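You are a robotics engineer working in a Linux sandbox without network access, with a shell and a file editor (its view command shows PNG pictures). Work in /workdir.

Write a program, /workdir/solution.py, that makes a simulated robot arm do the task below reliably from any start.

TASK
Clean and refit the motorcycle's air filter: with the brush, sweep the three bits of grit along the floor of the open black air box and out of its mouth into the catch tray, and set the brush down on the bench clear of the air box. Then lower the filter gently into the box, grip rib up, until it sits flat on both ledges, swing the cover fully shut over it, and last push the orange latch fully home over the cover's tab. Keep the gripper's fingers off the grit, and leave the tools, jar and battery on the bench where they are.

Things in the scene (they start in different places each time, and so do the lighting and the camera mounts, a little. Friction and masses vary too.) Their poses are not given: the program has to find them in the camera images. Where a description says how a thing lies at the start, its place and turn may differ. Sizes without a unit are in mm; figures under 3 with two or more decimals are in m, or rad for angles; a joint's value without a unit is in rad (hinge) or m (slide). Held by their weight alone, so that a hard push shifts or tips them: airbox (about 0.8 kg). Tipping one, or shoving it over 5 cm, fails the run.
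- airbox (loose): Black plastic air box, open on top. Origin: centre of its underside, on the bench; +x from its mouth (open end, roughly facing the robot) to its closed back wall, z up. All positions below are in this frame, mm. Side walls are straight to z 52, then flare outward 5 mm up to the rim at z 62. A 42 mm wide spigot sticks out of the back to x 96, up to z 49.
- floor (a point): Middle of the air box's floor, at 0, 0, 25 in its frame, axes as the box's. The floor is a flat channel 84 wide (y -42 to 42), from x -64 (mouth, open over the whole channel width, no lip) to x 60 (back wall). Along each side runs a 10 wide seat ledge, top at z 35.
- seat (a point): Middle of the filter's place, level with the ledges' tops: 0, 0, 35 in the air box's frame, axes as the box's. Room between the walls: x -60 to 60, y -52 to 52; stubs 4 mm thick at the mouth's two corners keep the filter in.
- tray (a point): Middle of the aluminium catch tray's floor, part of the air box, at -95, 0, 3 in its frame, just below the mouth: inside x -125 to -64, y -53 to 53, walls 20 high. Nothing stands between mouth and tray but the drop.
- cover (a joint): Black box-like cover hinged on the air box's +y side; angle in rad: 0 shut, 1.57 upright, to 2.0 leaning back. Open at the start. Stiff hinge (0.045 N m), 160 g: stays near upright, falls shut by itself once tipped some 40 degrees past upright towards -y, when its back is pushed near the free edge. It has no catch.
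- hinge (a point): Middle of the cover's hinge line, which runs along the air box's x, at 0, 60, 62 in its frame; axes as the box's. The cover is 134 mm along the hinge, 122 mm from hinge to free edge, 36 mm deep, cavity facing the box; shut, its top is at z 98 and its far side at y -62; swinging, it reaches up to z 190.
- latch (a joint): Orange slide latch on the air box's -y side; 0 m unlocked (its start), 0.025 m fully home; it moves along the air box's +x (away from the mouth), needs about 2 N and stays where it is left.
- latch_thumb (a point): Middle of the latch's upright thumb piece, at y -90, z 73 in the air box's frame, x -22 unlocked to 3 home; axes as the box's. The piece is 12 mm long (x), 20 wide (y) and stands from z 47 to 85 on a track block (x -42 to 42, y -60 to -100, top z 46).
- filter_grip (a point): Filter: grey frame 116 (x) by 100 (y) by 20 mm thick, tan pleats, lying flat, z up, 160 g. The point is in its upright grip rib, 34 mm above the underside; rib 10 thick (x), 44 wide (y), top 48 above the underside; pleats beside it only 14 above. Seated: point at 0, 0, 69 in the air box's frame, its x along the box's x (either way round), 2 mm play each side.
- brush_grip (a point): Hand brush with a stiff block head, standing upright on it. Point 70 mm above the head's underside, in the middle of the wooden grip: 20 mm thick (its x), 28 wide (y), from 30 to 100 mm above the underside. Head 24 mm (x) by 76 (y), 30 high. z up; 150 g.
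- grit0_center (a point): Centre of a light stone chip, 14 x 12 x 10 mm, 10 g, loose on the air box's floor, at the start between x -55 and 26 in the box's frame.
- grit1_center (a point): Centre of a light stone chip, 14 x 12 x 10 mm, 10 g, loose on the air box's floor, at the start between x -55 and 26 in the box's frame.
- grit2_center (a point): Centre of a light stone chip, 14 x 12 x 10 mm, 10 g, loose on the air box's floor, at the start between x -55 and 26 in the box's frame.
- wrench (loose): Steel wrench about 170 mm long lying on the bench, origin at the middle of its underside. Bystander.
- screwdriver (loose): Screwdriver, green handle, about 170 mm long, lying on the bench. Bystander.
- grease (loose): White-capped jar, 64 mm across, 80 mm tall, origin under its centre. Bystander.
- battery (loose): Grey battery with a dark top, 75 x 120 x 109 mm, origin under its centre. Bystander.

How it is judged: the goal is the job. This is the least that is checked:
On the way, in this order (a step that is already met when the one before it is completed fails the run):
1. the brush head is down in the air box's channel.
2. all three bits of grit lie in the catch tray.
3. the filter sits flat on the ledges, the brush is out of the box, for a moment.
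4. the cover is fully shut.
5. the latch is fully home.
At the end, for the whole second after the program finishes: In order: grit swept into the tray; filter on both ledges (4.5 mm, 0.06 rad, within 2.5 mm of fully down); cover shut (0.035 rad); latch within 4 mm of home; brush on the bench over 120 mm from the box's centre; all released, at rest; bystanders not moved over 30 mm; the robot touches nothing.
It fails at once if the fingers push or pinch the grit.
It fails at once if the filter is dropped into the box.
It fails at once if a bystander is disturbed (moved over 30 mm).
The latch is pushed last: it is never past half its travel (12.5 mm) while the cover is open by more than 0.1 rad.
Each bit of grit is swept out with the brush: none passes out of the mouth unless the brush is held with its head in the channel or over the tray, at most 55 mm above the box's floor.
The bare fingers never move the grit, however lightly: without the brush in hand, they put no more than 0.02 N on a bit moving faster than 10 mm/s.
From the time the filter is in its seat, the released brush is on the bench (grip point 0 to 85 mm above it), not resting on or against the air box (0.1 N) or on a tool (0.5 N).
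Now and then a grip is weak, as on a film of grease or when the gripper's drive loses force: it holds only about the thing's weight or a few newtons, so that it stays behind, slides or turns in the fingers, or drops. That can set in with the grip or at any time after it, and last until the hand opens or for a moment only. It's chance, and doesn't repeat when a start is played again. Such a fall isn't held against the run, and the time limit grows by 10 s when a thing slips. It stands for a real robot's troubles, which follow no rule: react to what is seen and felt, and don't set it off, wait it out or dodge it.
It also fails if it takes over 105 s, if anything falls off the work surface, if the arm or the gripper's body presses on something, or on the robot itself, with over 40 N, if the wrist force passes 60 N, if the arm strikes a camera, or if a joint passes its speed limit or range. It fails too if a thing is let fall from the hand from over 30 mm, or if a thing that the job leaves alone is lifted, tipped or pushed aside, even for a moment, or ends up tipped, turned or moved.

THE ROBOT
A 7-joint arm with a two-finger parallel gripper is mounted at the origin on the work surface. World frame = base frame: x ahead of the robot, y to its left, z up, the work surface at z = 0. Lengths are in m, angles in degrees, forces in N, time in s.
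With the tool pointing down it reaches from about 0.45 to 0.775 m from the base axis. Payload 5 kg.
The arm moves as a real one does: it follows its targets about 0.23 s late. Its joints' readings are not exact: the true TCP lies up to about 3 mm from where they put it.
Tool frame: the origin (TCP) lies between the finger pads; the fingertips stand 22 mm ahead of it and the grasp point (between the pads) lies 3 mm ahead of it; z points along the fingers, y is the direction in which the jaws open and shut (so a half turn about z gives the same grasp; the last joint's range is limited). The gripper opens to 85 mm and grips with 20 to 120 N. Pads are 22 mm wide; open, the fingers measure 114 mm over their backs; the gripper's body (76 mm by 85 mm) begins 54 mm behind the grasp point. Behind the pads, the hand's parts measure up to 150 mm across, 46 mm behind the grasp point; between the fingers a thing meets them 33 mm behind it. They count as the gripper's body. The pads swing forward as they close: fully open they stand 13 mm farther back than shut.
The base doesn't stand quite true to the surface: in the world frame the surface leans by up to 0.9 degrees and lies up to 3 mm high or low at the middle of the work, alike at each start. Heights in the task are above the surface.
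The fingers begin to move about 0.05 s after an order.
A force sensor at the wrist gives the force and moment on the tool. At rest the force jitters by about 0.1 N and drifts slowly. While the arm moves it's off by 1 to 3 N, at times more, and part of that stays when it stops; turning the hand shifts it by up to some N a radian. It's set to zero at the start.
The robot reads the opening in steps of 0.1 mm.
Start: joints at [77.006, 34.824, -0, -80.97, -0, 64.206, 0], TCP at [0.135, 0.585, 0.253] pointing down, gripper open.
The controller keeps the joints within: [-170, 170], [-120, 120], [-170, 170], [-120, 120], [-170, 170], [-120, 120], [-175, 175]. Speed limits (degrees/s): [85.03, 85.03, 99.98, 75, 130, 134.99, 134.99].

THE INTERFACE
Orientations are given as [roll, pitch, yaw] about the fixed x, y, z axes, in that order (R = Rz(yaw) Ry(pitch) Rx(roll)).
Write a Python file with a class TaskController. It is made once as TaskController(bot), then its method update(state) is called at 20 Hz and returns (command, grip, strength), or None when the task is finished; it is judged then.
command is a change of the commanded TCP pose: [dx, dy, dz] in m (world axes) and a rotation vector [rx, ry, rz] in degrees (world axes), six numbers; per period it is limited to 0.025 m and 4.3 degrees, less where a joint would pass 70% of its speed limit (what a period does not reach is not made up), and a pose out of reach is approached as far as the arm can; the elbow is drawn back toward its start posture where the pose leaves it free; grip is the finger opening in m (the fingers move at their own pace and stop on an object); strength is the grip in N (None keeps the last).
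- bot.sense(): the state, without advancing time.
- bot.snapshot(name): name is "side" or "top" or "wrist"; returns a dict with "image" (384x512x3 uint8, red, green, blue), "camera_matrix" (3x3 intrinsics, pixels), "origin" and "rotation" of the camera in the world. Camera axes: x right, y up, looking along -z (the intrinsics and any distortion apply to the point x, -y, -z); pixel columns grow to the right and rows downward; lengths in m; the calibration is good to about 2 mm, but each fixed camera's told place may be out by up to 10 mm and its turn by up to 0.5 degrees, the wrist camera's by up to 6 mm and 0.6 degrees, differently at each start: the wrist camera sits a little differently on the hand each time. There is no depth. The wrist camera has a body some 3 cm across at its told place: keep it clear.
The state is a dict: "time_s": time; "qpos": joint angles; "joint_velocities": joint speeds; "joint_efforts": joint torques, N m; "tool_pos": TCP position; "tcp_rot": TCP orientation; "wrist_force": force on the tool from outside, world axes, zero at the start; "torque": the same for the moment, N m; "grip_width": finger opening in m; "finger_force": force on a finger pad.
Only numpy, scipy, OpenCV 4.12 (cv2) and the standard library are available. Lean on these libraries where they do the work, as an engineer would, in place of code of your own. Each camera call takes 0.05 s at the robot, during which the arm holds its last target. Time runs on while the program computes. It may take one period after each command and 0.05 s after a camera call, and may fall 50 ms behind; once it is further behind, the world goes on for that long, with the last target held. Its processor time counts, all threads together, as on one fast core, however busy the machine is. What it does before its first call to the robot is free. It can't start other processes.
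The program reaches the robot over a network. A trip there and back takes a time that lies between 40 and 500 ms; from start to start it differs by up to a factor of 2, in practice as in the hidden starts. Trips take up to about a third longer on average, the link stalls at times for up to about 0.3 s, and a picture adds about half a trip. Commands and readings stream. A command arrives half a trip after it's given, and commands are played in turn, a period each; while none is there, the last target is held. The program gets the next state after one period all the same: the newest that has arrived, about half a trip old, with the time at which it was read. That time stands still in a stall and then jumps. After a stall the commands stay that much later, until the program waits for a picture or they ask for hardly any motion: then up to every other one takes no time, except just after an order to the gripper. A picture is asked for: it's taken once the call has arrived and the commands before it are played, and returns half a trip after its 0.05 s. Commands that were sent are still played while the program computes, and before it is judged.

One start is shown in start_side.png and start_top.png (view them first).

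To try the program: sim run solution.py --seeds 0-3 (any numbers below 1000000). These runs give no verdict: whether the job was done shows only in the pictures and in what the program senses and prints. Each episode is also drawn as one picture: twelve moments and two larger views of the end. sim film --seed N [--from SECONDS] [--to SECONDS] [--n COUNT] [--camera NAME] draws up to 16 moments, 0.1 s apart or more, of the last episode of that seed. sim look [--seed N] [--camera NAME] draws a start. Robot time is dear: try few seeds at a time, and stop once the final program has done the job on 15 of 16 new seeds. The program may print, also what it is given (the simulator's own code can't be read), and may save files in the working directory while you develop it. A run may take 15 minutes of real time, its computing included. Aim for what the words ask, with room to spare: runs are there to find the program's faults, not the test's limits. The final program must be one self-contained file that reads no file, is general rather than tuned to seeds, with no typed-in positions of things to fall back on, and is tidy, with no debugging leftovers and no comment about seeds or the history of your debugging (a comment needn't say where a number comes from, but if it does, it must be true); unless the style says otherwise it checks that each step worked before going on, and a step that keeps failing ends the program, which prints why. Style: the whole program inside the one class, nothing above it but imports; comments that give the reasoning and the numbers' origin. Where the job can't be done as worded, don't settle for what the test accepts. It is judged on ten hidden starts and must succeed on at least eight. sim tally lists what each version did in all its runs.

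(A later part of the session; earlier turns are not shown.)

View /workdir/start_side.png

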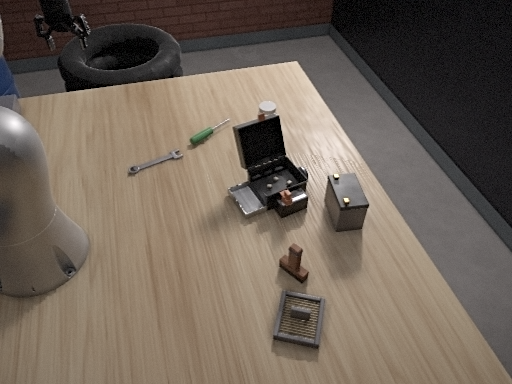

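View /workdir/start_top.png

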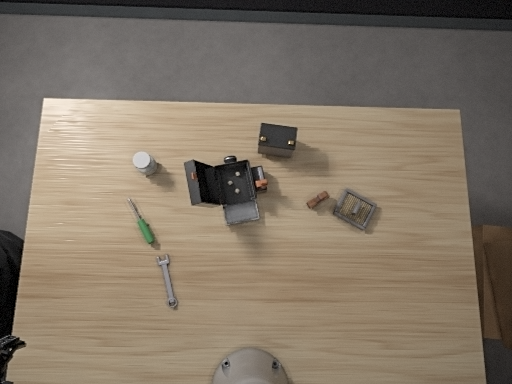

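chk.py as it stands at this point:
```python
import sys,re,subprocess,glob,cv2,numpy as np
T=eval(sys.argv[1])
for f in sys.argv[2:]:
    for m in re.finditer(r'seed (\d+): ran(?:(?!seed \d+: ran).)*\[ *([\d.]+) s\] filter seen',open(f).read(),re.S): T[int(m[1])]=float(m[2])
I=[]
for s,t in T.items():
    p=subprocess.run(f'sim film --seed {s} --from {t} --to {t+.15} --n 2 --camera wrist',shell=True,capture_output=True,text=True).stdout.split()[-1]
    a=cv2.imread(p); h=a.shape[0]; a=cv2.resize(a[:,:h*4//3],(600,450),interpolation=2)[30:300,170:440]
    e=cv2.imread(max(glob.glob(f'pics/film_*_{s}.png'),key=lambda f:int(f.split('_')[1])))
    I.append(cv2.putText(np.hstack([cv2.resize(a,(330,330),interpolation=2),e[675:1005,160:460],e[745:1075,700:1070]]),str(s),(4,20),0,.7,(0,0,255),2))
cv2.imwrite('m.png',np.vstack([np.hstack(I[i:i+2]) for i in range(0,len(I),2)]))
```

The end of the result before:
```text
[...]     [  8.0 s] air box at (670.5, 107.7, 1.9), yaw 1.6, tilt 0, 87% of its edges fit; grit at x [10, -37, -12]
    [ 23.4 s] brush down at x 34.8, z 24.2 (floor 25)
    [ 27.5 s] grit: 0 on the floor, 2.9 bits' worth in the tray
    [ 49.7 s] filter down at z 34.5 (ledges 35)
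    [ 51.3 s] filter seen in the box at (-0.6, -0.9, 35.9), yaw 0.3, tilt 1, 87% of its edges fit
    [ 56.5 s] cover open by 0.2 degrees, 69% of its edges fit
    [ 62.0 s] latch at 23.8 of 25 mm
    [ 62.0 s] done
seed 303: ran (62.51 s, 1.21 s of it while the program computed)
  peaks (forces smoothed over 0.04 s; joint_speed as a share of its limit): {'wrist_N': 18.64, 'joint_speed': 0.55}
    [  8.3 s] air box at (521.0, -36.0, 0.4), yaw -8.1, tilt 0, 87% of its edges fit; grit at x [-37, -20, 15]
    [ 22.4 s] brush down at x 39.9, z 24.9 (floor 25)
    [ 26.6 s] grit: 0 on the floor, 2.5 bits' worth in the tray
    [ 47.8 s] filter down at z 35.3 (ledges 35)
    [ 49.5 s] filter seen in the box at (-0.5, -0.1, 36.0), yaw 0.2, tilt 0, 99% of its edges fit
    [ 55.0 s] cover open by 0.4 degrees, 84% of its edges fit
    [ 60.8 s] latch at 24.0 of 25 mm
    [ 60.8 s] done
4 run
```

```bash
cd /workdir; grep -A8 "seed 301: ran" r3.txt; sim run solution.py --seeds 304-307 | tee r4.txt | grep -v "filter at\|drawn\|printed"; python3 chk.py "{}" r3.txt r4.txt; cp $(sim film --seed 301 --from 8.4 --to 20 --n 8 --camera wrist | awk '{print $NF}') p.png
```

View /workdir/m.png

View /workdir/p.png

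```text
seed 301: ran (78.9 s, 2.37 s of it while the program computed)
  peaks (forces smoothed over 0.04 s; joint_speed as a share of its limit): {'wrist_N': 11.24, 'joint_speed': 0.6}
  printed:
    [  8.4 s] air box at (566.2, -92.7, 2.2), yaw 14.5, tilt 1, 84% of its edges fit; grit at x [33, -20]
    [ 15.5 s] brush at (404.9, -267.6, 2.0), yaw 129.6, tilt 0, 47% of its edges fit
    [ 27.1 s] drawing a bit forward from x 33, brush leaning 20 degrees
    [ 40.2 s] brush down at x 38.0, z 26.3 (floor 25)
    [ 44.1 s] grit: 0 on the floor, 2.6 bits' worth in the tray
    [ 51.3 s] brush at (494.7, -368.9, 3.5), yaw 155.1, tilt 0, 55% of its edges fit
seed 304: ran (90.24 s, 1.3 s of it while the program computed)
  peaks (forces smoothed over 0.04 s; joint_speed as a share of its limit): {'wrist_N': 15.19, 'joint_speed': 0.6}
    [  8.4 s] air box at (592.9, 129.3, 0.4), yaw 4.2, tilt 1, 87% of its edges fit; grit at x [38, 10, -43]
    [ 11.3 s] brush at (508.1, -255.4, -0.8), yaw 89.7, tilt 1, 87% of its edges fit
    [ 18.5 s] drawing a bit forward from x 38, brush leaning 20 degrees
    [ 34.4 s] brush down at x 37.0, z 24.3 (floor 25)
    [ 38.4 s] grit: 0 on the floor, 2.8 bits' worth in the tray
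    [ 46.7 s] brush at (510.2, -74.9, -2.5), yaw -178.2, tilt 0, 88% of its edges fit
    [ 52.1 s] the filter slid 14 mm and turned -1 degrees
    [ 53.4 s] fit_filter: weak grip: put the filter back to take a new one
    [ 66.8 s] filter down at z 36.0 (ledges 35)
    [ 68.4 s] filter seen in the box at (-0.2, -0.6, 34.8), yaw 0.6, tilt 0, 95% of its edges fit
    [ 73.8 s] cover open by 0.3 degrees, 79% of its edges fit
    [ 79.6 s] the air box has moved 5.3 mm
    [ 79.6 s] latch at 18.6 of 25 mm
    [ 79.6 s] push_latch: the latch is not home
    [ 88.6 s] latch at 24.8 of 25 mm
    [ 88.6 s] done
seed 305: ran (66.08 s, 1.49 s of it while the program computed)
  peaks (forces smoothed over 0.04 s; joint_speed as a share of its limit): {'wrist_N': 14.11, 'joint_speed': 0.59}
    [  8.0 s] air box at (624.3, 144.7, 0.7), yaw 1.5, tilt 0, 86% of its edges fit; grit at x [9, -45, -19]
    [ 11.1 s] brush at (351.6, -251.7, 1.8), yaw 83.4, tilt 0, 64% of its edges fit
    [ 25.8 s] brush down at x 33.5, z 23.5 (floor 25)
    [ 29.8 s] grit: 0 on the floor, 4.3 bits' worth in the tray
    [ 37.7 s] brush at (529.8, -60.0, 3.9), yaw -176.0, tilt 1, 89% of its edges fit
    [ 51.7 s] filter down at z 34.8 (ledges 35)
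    [ 53.3 s] filter seen in the box at (-0.6, -0.2, 36.0), yaw 0.2, tilt 1, 93% of its edges fit
    [ 58.6 s] cover open by 0.5 degrees, 51% of its edges fit
    [ 64.5 s] latch at 24.9 of 25 mm
    [ 64.5 s] done
seed 306: ran (77.15 s, 1.36 s of it while the program computed)
  peaks (forces smoothed over 0.04 s; joint_speed as a share of its limit): {'wrist_N': 17.86, 'joint_speed': 0.6}
    [  8.5 s] air box at (643.1, 73.7, 1.3), yaw 12.2, tilt 1, 88% of its edges fit; grit at x [27, -42, -35]
    [ 11.4 s] brush at (477.2, -212.1, 0.4), yaw 83.5, tilt 1, 81% of its edges fit
    [ 19.2 s] drawing a bit forward from x 27, brush leaning 20 degrees
    [ 34.8 s] brush down at x 41.1, z 24.2 (floor 25)
    [ 38.9 s] grit: 0 on the floor, 2.3 bits' worth in the tray
    [ 47.8 s] brush at (539.3, -110.7, 6.7), yaw -0.4, tilt 0, 85% of its edges fit
    [ 62.4 s] filter down at z 35.4 (ledges 35)
    [ 64.1 s] filter seen in the box at (-0.1, 0.2, 35.4), yaw 0.5, tilt 0, 90% of its edges fit
    [ 69.6 s] cover open by 0.4 degrees, 78% of its edges fit
    [ 75.5 s] latch at 24.9 of 25 mm
    [ 75.5 s] done
seed 307: ran (60.74 s, 1.32 s of it while the program computed)
  peaks (forces smoothed over 0.04 s; joint_speed as a share of its limit): {'wrist_N': 8.83, 'joint_speed': 0.59}
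    [  8.4 s] air box at (695.4, -53.1, 3.2), yaw 13.8, tilt 1, 86% of its edges fit; grit at x [-18, -43, -2]
    [ 11.1 s] brush at (403.6, -343.9, 0.8), yaw 59.6, tilt 0, 88% of its edges fit
    [ 22.0 s] brush down at x 23.5, z 28.0 (floor 25)
    [ 25.7 s] grit: 0 on the floor, 2.8 bits' worth in the tray
    [ 32.8 s] brush at (514.2, -229.8, 1.3), yaw -13.3, tilt 1, 83% of its edges fit
    [ 46.6 s] filter down at z 35.5 (ledges 35)
    [ 48.2 s] filter seen in the box at (-0.6, -0.3, 35.8), yaw 0.5, tilt 0, 96% of its edges fit
    [ 53.5 s] cover open by 0.5 degrees, 80% of its edges fit
    [ 59.2 s] latch at 24.6 of 25 mm
    [ 59.2 s] done
4 run
```

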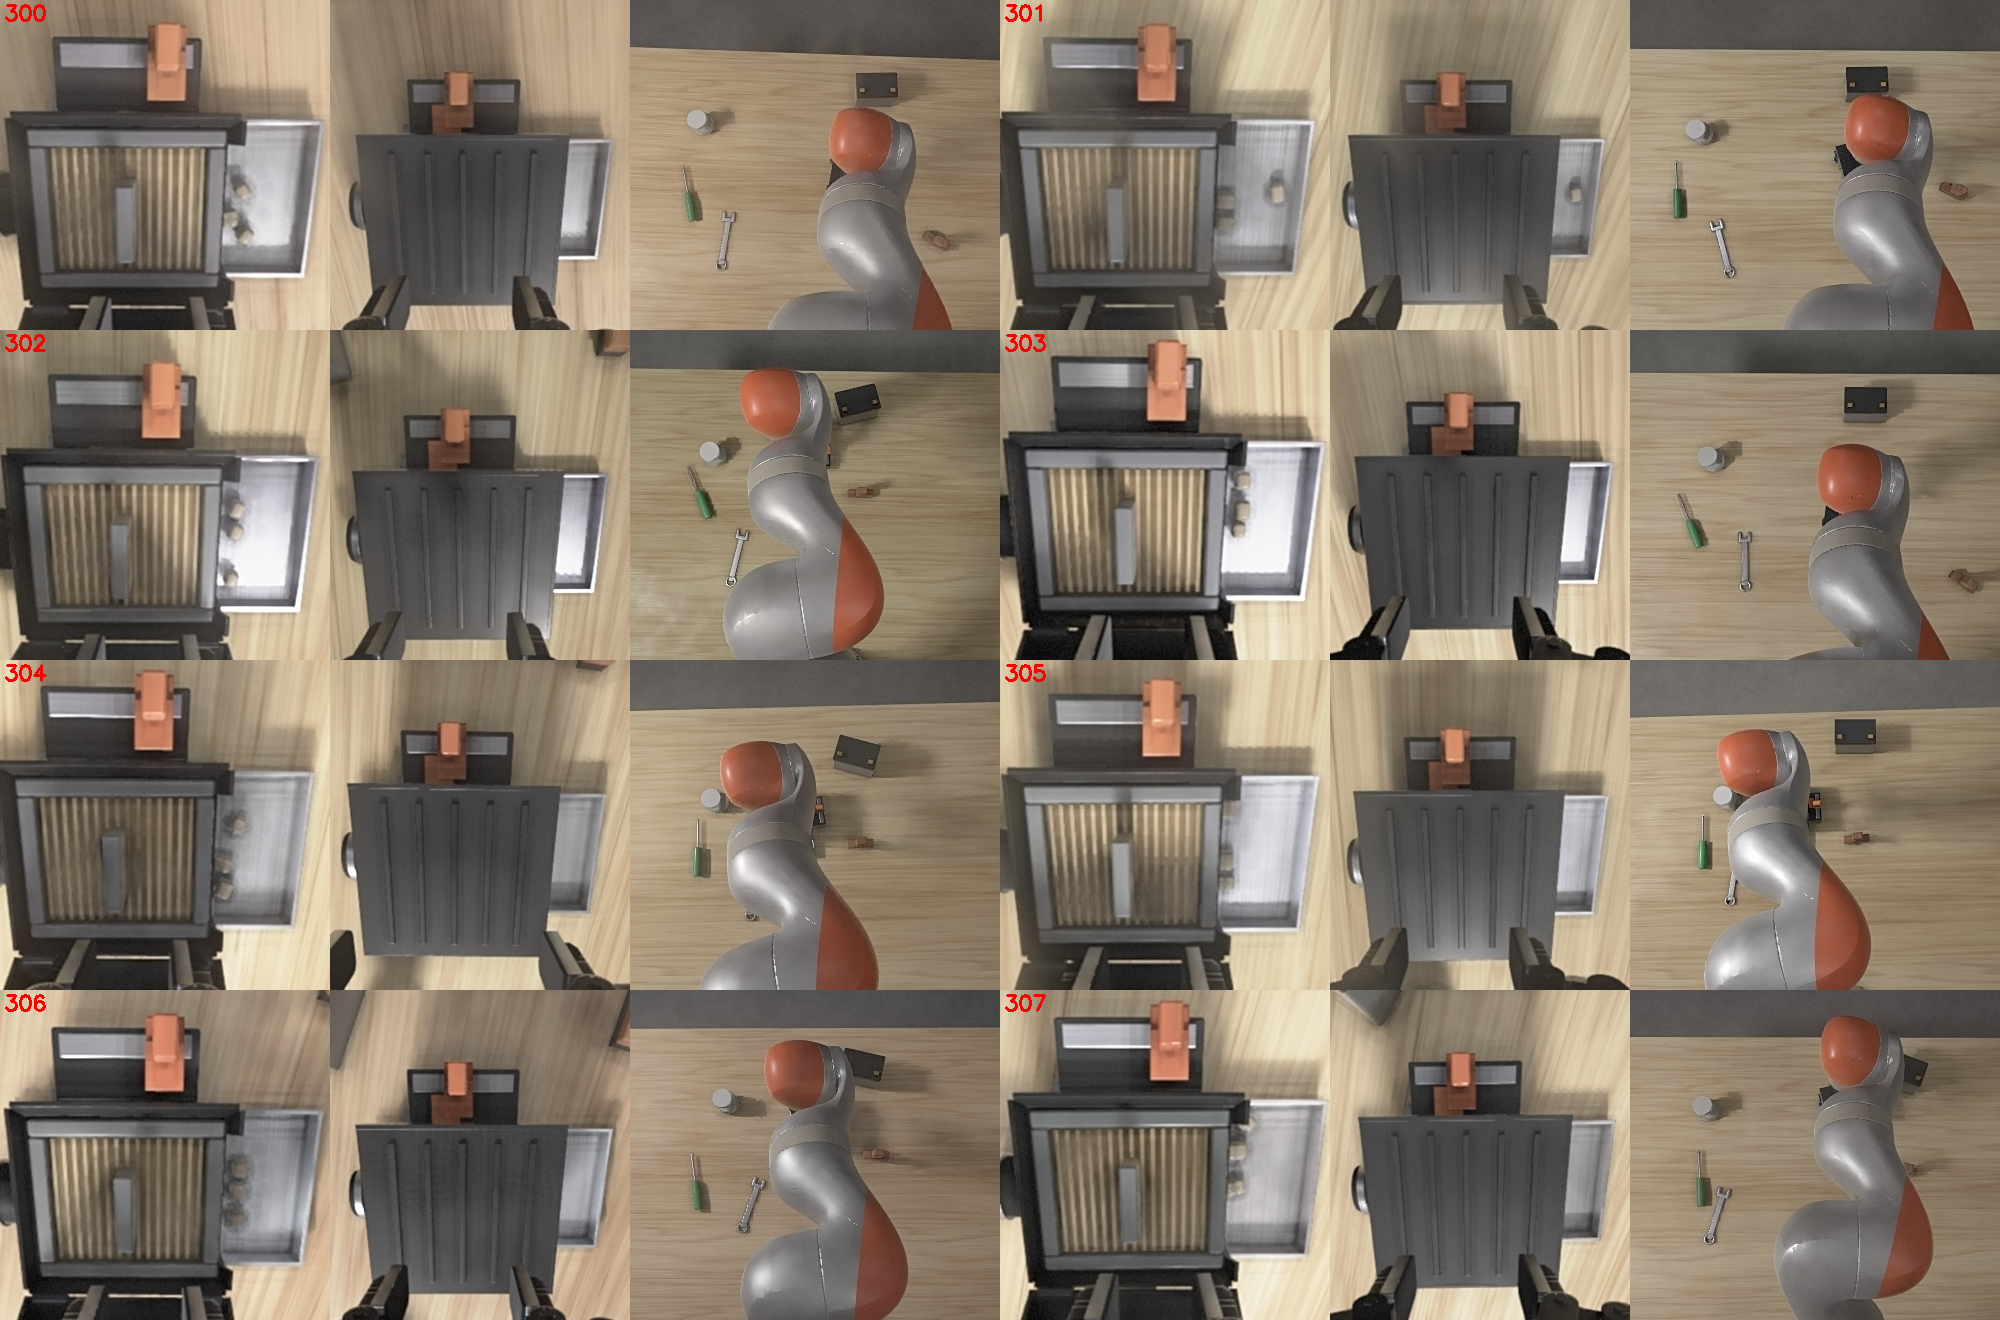

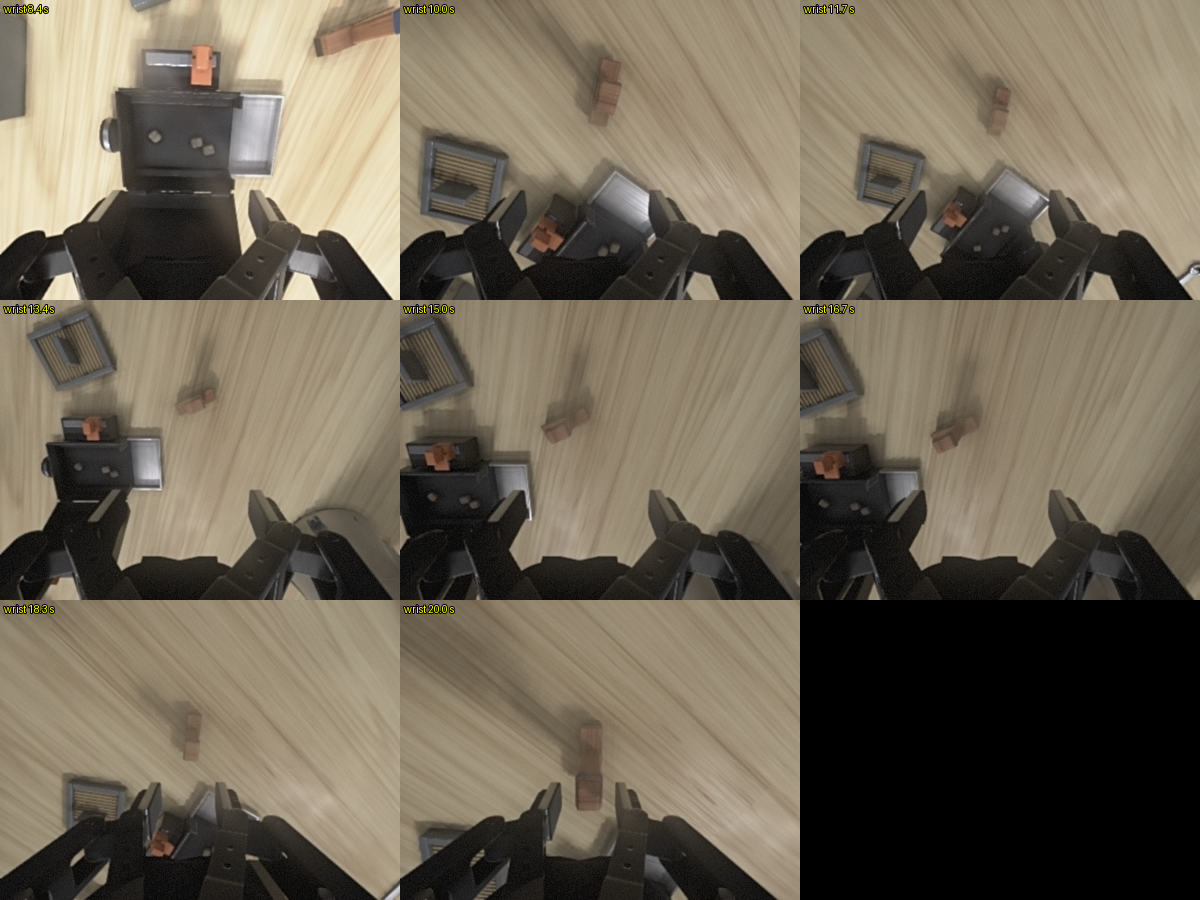

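```bash
cd /workdir; sim run solution.py --seeds 308-311 > r5.txt; sim run solution.py --seeds 312-315 > r6.txt; cat r5.txt r6.txt | grep -v "filter at\|drawn\|printed"; python3 chk.py "{}" r5.txt r6.txt
```

View /workdir/m.png

```text
seed 308: ran (59.01 s, 1.39 s of it while the program computed)
  peaks (forces smoothed over 0.04 s; joint_speed as a share of its limit): {'wrist_N': 11.62, 'joint_speed': 0.57}
    [  7.6 s] air box at (576.4, 107.5, 0.1), yaw 0.1, tilt 0, 85% of its edges fit; grit at x [-43, -13, 15]
    [ 10.0 s] brush at (655.1, -256.3, 3.8), yaw 34.8, tilt 0, 89% of its edges fit
    [ 20.3 s] brush down at x 40.5, z 27.3 (floor 25)
    [ 24.3 s] grit: 0 on the floor, 3.2 bits' worth in the tray
    [ 31.1 s] brush at (474.6, -95.4, -1.0), yaw -0.3, tilt 0, 88% of its edges fit
    [ 45.1 s] filter down at z 35.5 (ledges 35)
    [ 46.7 s] filter seen in the box at (-0.1, 0.5, 35.3), yaw 0.7, tilt 1, 87% of its edges fit
    [ 51.9 s] cover open by 0.3 degrees, 63% of its edges fit
    [ 57.5 s] latch at 25.6 of 25 mm
    [ 57.5 s] done
seed 309: ran (63.04 s, 1.11 s of it while the program computed)
  peaks (forces smoothed over 0.04 s; joint_speed as a share of its limit): {'wrist_N': 9.52, 'joint_speed': 0.58}
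    [  7.7 s] air box at (596.8, 33.3, 1.4), yaw 3.8, tilt 0, 86% of its edges fit; grit at x [-11, -44, 15]
    [ 10.4 s] brush at (490.1, -400.1, 1.1), yaw 73.8, tilt 0, 67% of its edges fit
    [ 23.8 s] brush down at x 40.4, z 25.8 (floor 25)
    [ 27.8 s] grit: 0 on the floor, 1.5 bits' worth in the tray
    [ 35.2 s] brush at (509.1, -177.3, 3.7), yaw -7.8, tilt 0, 78% of its edges fit
    [ 49.0 s] filter down at z 33.9 (ledges 35)
    [ 50.6 s] filter seen in the box at (-0.5, 0.0, 35.9), yaw 0.6, tilt 1, 93% of its edges fit
    [ 55.9 s] cover open by 0.2 degrees, 52% of its edges fit
    [ 61.5 s] latch at 24.8 of 25 mm
    [ 61.5 s] done
seed 310: ran (72.53 s, 1.06 s of it while the program computed)
  peaks (forces smoothed over 0.04 s; joint_speed as a share of its limit): {'wrist_N': 18.53, 'joint_speed': 0.6}
    [  7.8 s] air box at (596.9, 185.0, 0.2), yaw 6.1, tilt 0, 86% of its edges fit; grit at x [-16, -40, 27]
    [ 10.6 s] brush at (584.1, -234.2, 4.1), yaw 5.1, tilt 1, 83% of its edges fit
    [ 18.0 s] drawing a bit forward from x 27, brush leaning 20 degrees
    [ 33.1 s] brush down at x 37.9, z 24.8 (floor 25)
    [ 37.1 s] grit: 0 on the floor, 3.9 bits' worth in the tray
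    [ 45.5 s] brush at (519.9, -25.4, 0.6), yaw 7.8, tilt 1, 91% of its edges fit
    [ 57.8 s] filter down at z 38.1 (ledges 35)
    [ 59.5 s] filter seen in the box at (-0.6, -0.3, 35.2), yaw 0.5, tilt 1, 94% of its edges fit
    [ 65.0 s] cover open by 0.2 degrees, 85% of its edges fit
    [ 70.9 s] latch at 23.9 of 25 mm
    [ 70.9 s] done
seed 311: ran (58.68 s, 1.19 s of it while the program computed)
  peaks (forces smoothed over 0.04 s; joint_speed as a share of its limit): {'wrist_N': 13.89, 'joint_speed': 0.58}
    [  7.8 s] air box at (607.8, 47.9, 0.6), yaw 6.6, tilt 1, 89% of its edges fit; grit at x [9, 22, -19]
    [  9.7 s] brush at (690.0, -142.0, 4.6), yaw 0.9, tilt 0, 92% of its edges fit
    [ 19.9 s] brush down at x 47.5, z 26.7 (floor 25)
    [ 24.0 s] grit: 0 on the floor, 2.8 bits' worth in the tray
    [ 31.2 s] brush at (529.4, -159.8, 3.4), yaw -6.2, tilt 0, 92% of its edges fit
    [ 44.8 s] filter down at z 35.8 (ledges 35)
    [ 46.3 s] filter seen in the box at (-0.7, 0.0, 36.7), yaw 0.3, tilt 0, 93% of its edges fit
    [ 51.6 s] cover open by 0.5 degrees, 78% of its edges fit
    [ 57.1 s] latch at 24.5 of 25 mm
    [ 57.1 s] done
4 run
seed 312: ran (67.98 s, 1.19 s of it while the program computed)
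  peaks (forces smoothed over 0.04 s; joint_speed as a share of its limit): {'wrist_N': 20.38, 'joint_speed': 0.57}
    [  8.6 s] air box at (652.8, -9.4, 2.9), yaw -16.7, tilt 0, 86% of its edges fit; grit at x [-40, 24, -12]
    [ 11.1 s] brush at (532.5, -339.0, 4.3), yaw 93.2, tilt 0, 79% of its edges fit
    [ 25.1 s] brush down at x 47.5, z 25.0 (floor 25)
    [ 29.2 s] grit: 0 on the floor, 3.4 bits' worth in the tray
    [ 38.8 s] brush at (379.2, -294.2, 0.6), yaw 152.4, tilt 0, 64% of its edges fit
    [ 53.4 s] filter down at z 34.6 (ledges 35)
    [ 55.1 s] filter seen in the box at (-0.6, -0.9, 35.5), yaw 0.3, tilt 1, 76% of its edges fit
    [ 60.5 s] cover open by 0.3 degrees, 80% of its edges fit
    [ 66.3 s] latch at 24.1 of 25 mm
    [ 66.3 s] done
seed 313: ran (63.35 s, 1.18 s of it while the program computed)
  peaks (forces smoothed over 0.04 s; joint_speed as a share of its limit): {'wrist_N': 12.35, 'joint_speed': 0.59}
    [  7.8 s] air box at (664.7, 105.0, 1.3), yaw -3.5, tilt 0, 87% of its edges fit; grit at x [-27, -20, 17]
    [ 10.7 s] brush at (420.0, -300.5, 0.4), yaw 51.3, tilt 0, 53% of its edges fit
    [ 22.0 s] brush down at x 42.0, z 27.3 (floor 25)
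    [ 26.0 s] grit: 0 on the floor, 2.6 bits' worth in the tray
    [ 33.6 s] brush at (509.5, -39.8, 5.2), yaw 6.8, tilt 1, 86% of its edges fit
    [ 48.6 s] filter down at z 34.9 (ledges 35)
    [ 50.6 s] filter seen in the box at (-0.6, -0.3, 36.4), yaw 0.2, tilt 0, 88% of its edges fit
    [ 55.9 s] cover open by 0.5 degrees, 79% of its edges fit
    [ 61.7 s] latch at 24.4 of 25 mm
    [ 61.7 s] done
seed 314: ran (72.7 s, 1.16 s of it while the program computed)
  peaks (forces smoothed over 0.04 s; joint_speed as a share of its limit): {'wrist_N': 21.99, 'joint_speed': 0.6}
    [  7.9 s] air box at (556.3, 169.9, -0.3), yaw 2.3, tilt 0, 84% of its edges fit; grit at x [-44, 30, -12]
    [ 10.9 s] brush at (525.6, -287.3, 4.1), yaw 68.4, tilt 0, 89% of its edges fit
    [ 18.5 s] drawing a bit forward from x 30, brush leaning 20 degrees
    [ 32.3 s] brush down at x 37.8, z 26.4 (floor 25)
    [ 36.2 s] grit: 0 on the floor, 2.1 bits' worth in the tray
    [ 43.6 s] brush at (479.5, -35.3, 3.7), yaw 7.1, tilt 1, 79% of its edges fit
    [ 58.0 s] filter down at z 35.3 (ledges 35)
    [ 59.7 s] filter seen in the box at (0.0, -0.1, 34.5), yaw 0.9, tilt 0, 86% of its edges fit
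    [ 65.1 s] cover open by 0.3 degrees, 63% of its edges fit
    [ 71.0 s] latch at 25.0 of 25 mm
    [ 71.0 s] done
seed 315: ran (73.01 s, 1.23 s of it while the program computed)
  peaks (forces smoothed over 0.04 s; joint_speed as a share of its limit): {'wrist_N': 9.47, 'joint_speed': 0.61}
    [  7.9 s] air box at (576.4, 80.9, 0.5), yaw 8.0, tilt 0, 87% of its edges fit; grit at x [12, -35, 31]
    [ 10.7 s] brush at (519.9, -375.1, 4.7), yaw 132.3, tilt 0, 87% of its edges fit
    [ 17.9 s] drawing a bit forward from x 31, brush leaning 20 degrees
    [ 33.4 s] brush down at x 37.9, z 24.4 (floor 25)
    [ 37.4 s] grit: 0 on the floor, 2.0 bits' worth in the tray
    [ 45.6 s] brush at (634.5, -124.8, 3.6), yaw 179.5, tilt 0, 88% of its edges fit
    [ 58.9 s] filter down at z 34.9 (ledges 35)
    [ 60.5 s] filter seen in the box at (-0.6, -0.8, 36.2), yaw 0.3, tilt 1, 87% of its edges fit
    [ 65.7 s] cover open by 0.5 degrees, 84% of its edges fit
    [ 71.4 s] latch at 24.8 of 25 mm
    [ 71.4 s] done
4 run
```

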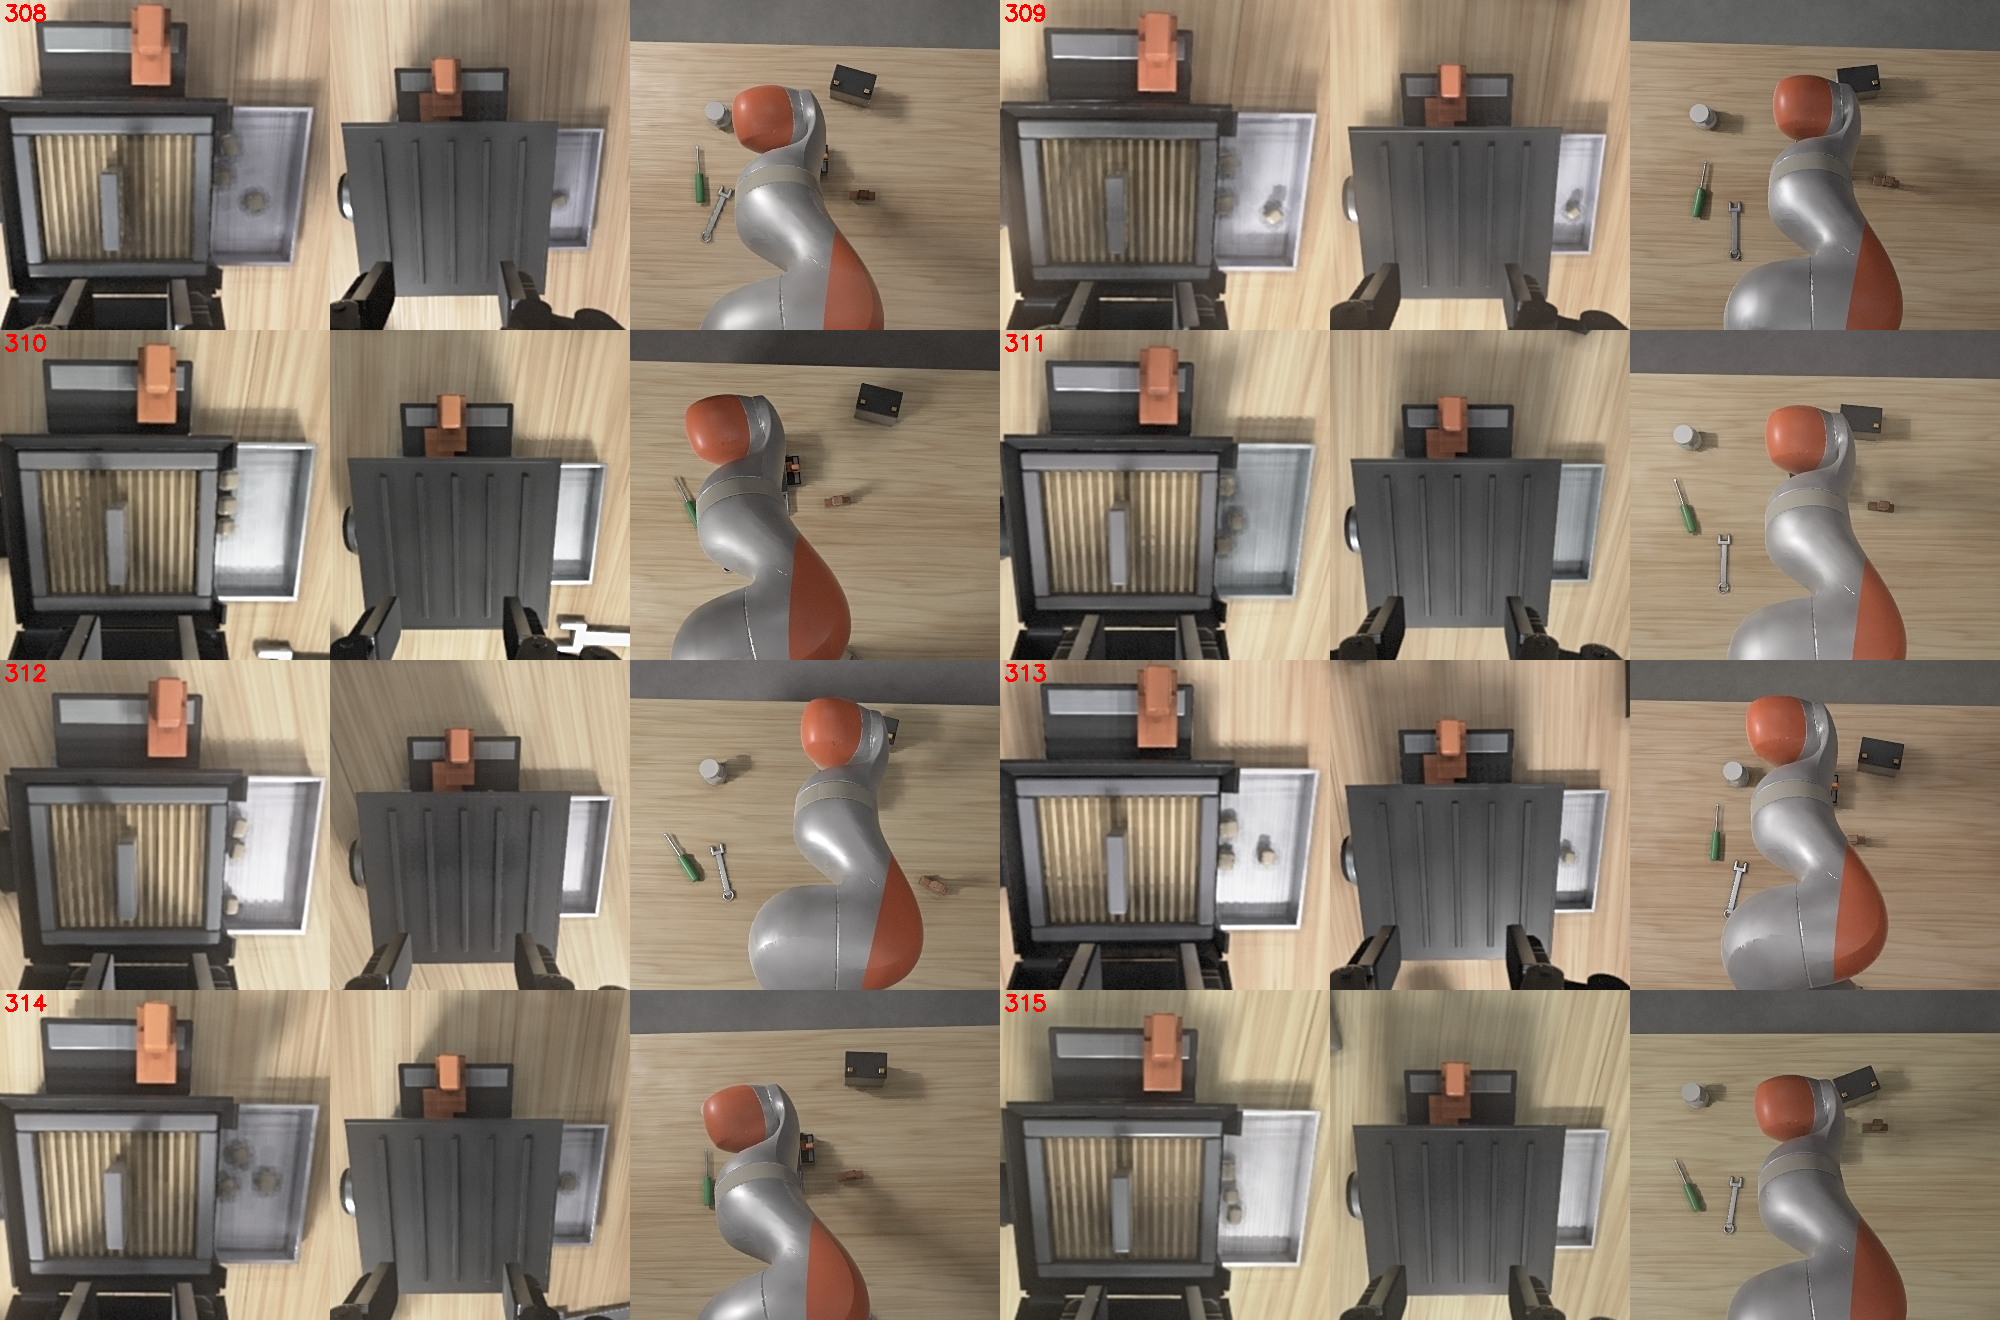

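```bash
cd /workdir; sim tally solution.py | tail -8; grep -n "^[a-zA-Z#\"]" solution.py; grep -n -i "seed\|open(\|pickle\|debug\|print(" solution.py; wc -l solution.py; cat r[3-6].txt | grep -c "drawing a bit"
```

```text
version 12, solution.py: 4 runs, on seeds 100-103; peak wrist force 20 N, highest fall 6 mm, largest shift of a thing to be left alone 0 mm
version 13, dev.py: 2 runs, on seeds 101-102; peak wrist force 18 N, highest fall 6 mm, largest shift of a thing to be left alone 0 mm
version 14, dev.py: 3 runs, on seeds 102-104; peak wrist force 52 N, highest fall 5 mm, largest shift of a thing to be left alone 0 mm
version 15, dev.py: 3 runs, on seeds 2,102,104; peak wrist force 18 N, highest fall 24 mm, largest shift of a thing to be left alone 0 mm
version 16, dev.py: 2 runs, on seeds 29,102; peak wrist force 22 N, highest fall 6 mm, largest shift of a thing to be left alone 0 mm
version 17, solution.py: 8 runs, on seeds 200-207; peak wrist force 20 N, highest fall 6 mm, largest shift of a thing to be left alone 0 mm
version 18, dev.py: 1 runs, on seeds 207; peak wrist force 21 N, highest fall 6 mm, largest shift of a thing to be left alone 0 mm
version 19, solution.py as it stands: 16 runs, on seeds 300-315; peak wrist force 22 N, highest fall 6 mm, largest shift of a thing to be left alone 0 mm
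1:from itertools import product
2:from types import SimpleNamespace
4:import cv2
5:import numpy as np
6:from scipy.optimize import differential_evolution, least_squares
7:from scipy.spatial.transform import Rotation
10:class TaskController:
117:        print(f"[{self.state['time_s']:5.1f} s] {text}")
1168 solution.py
7
```

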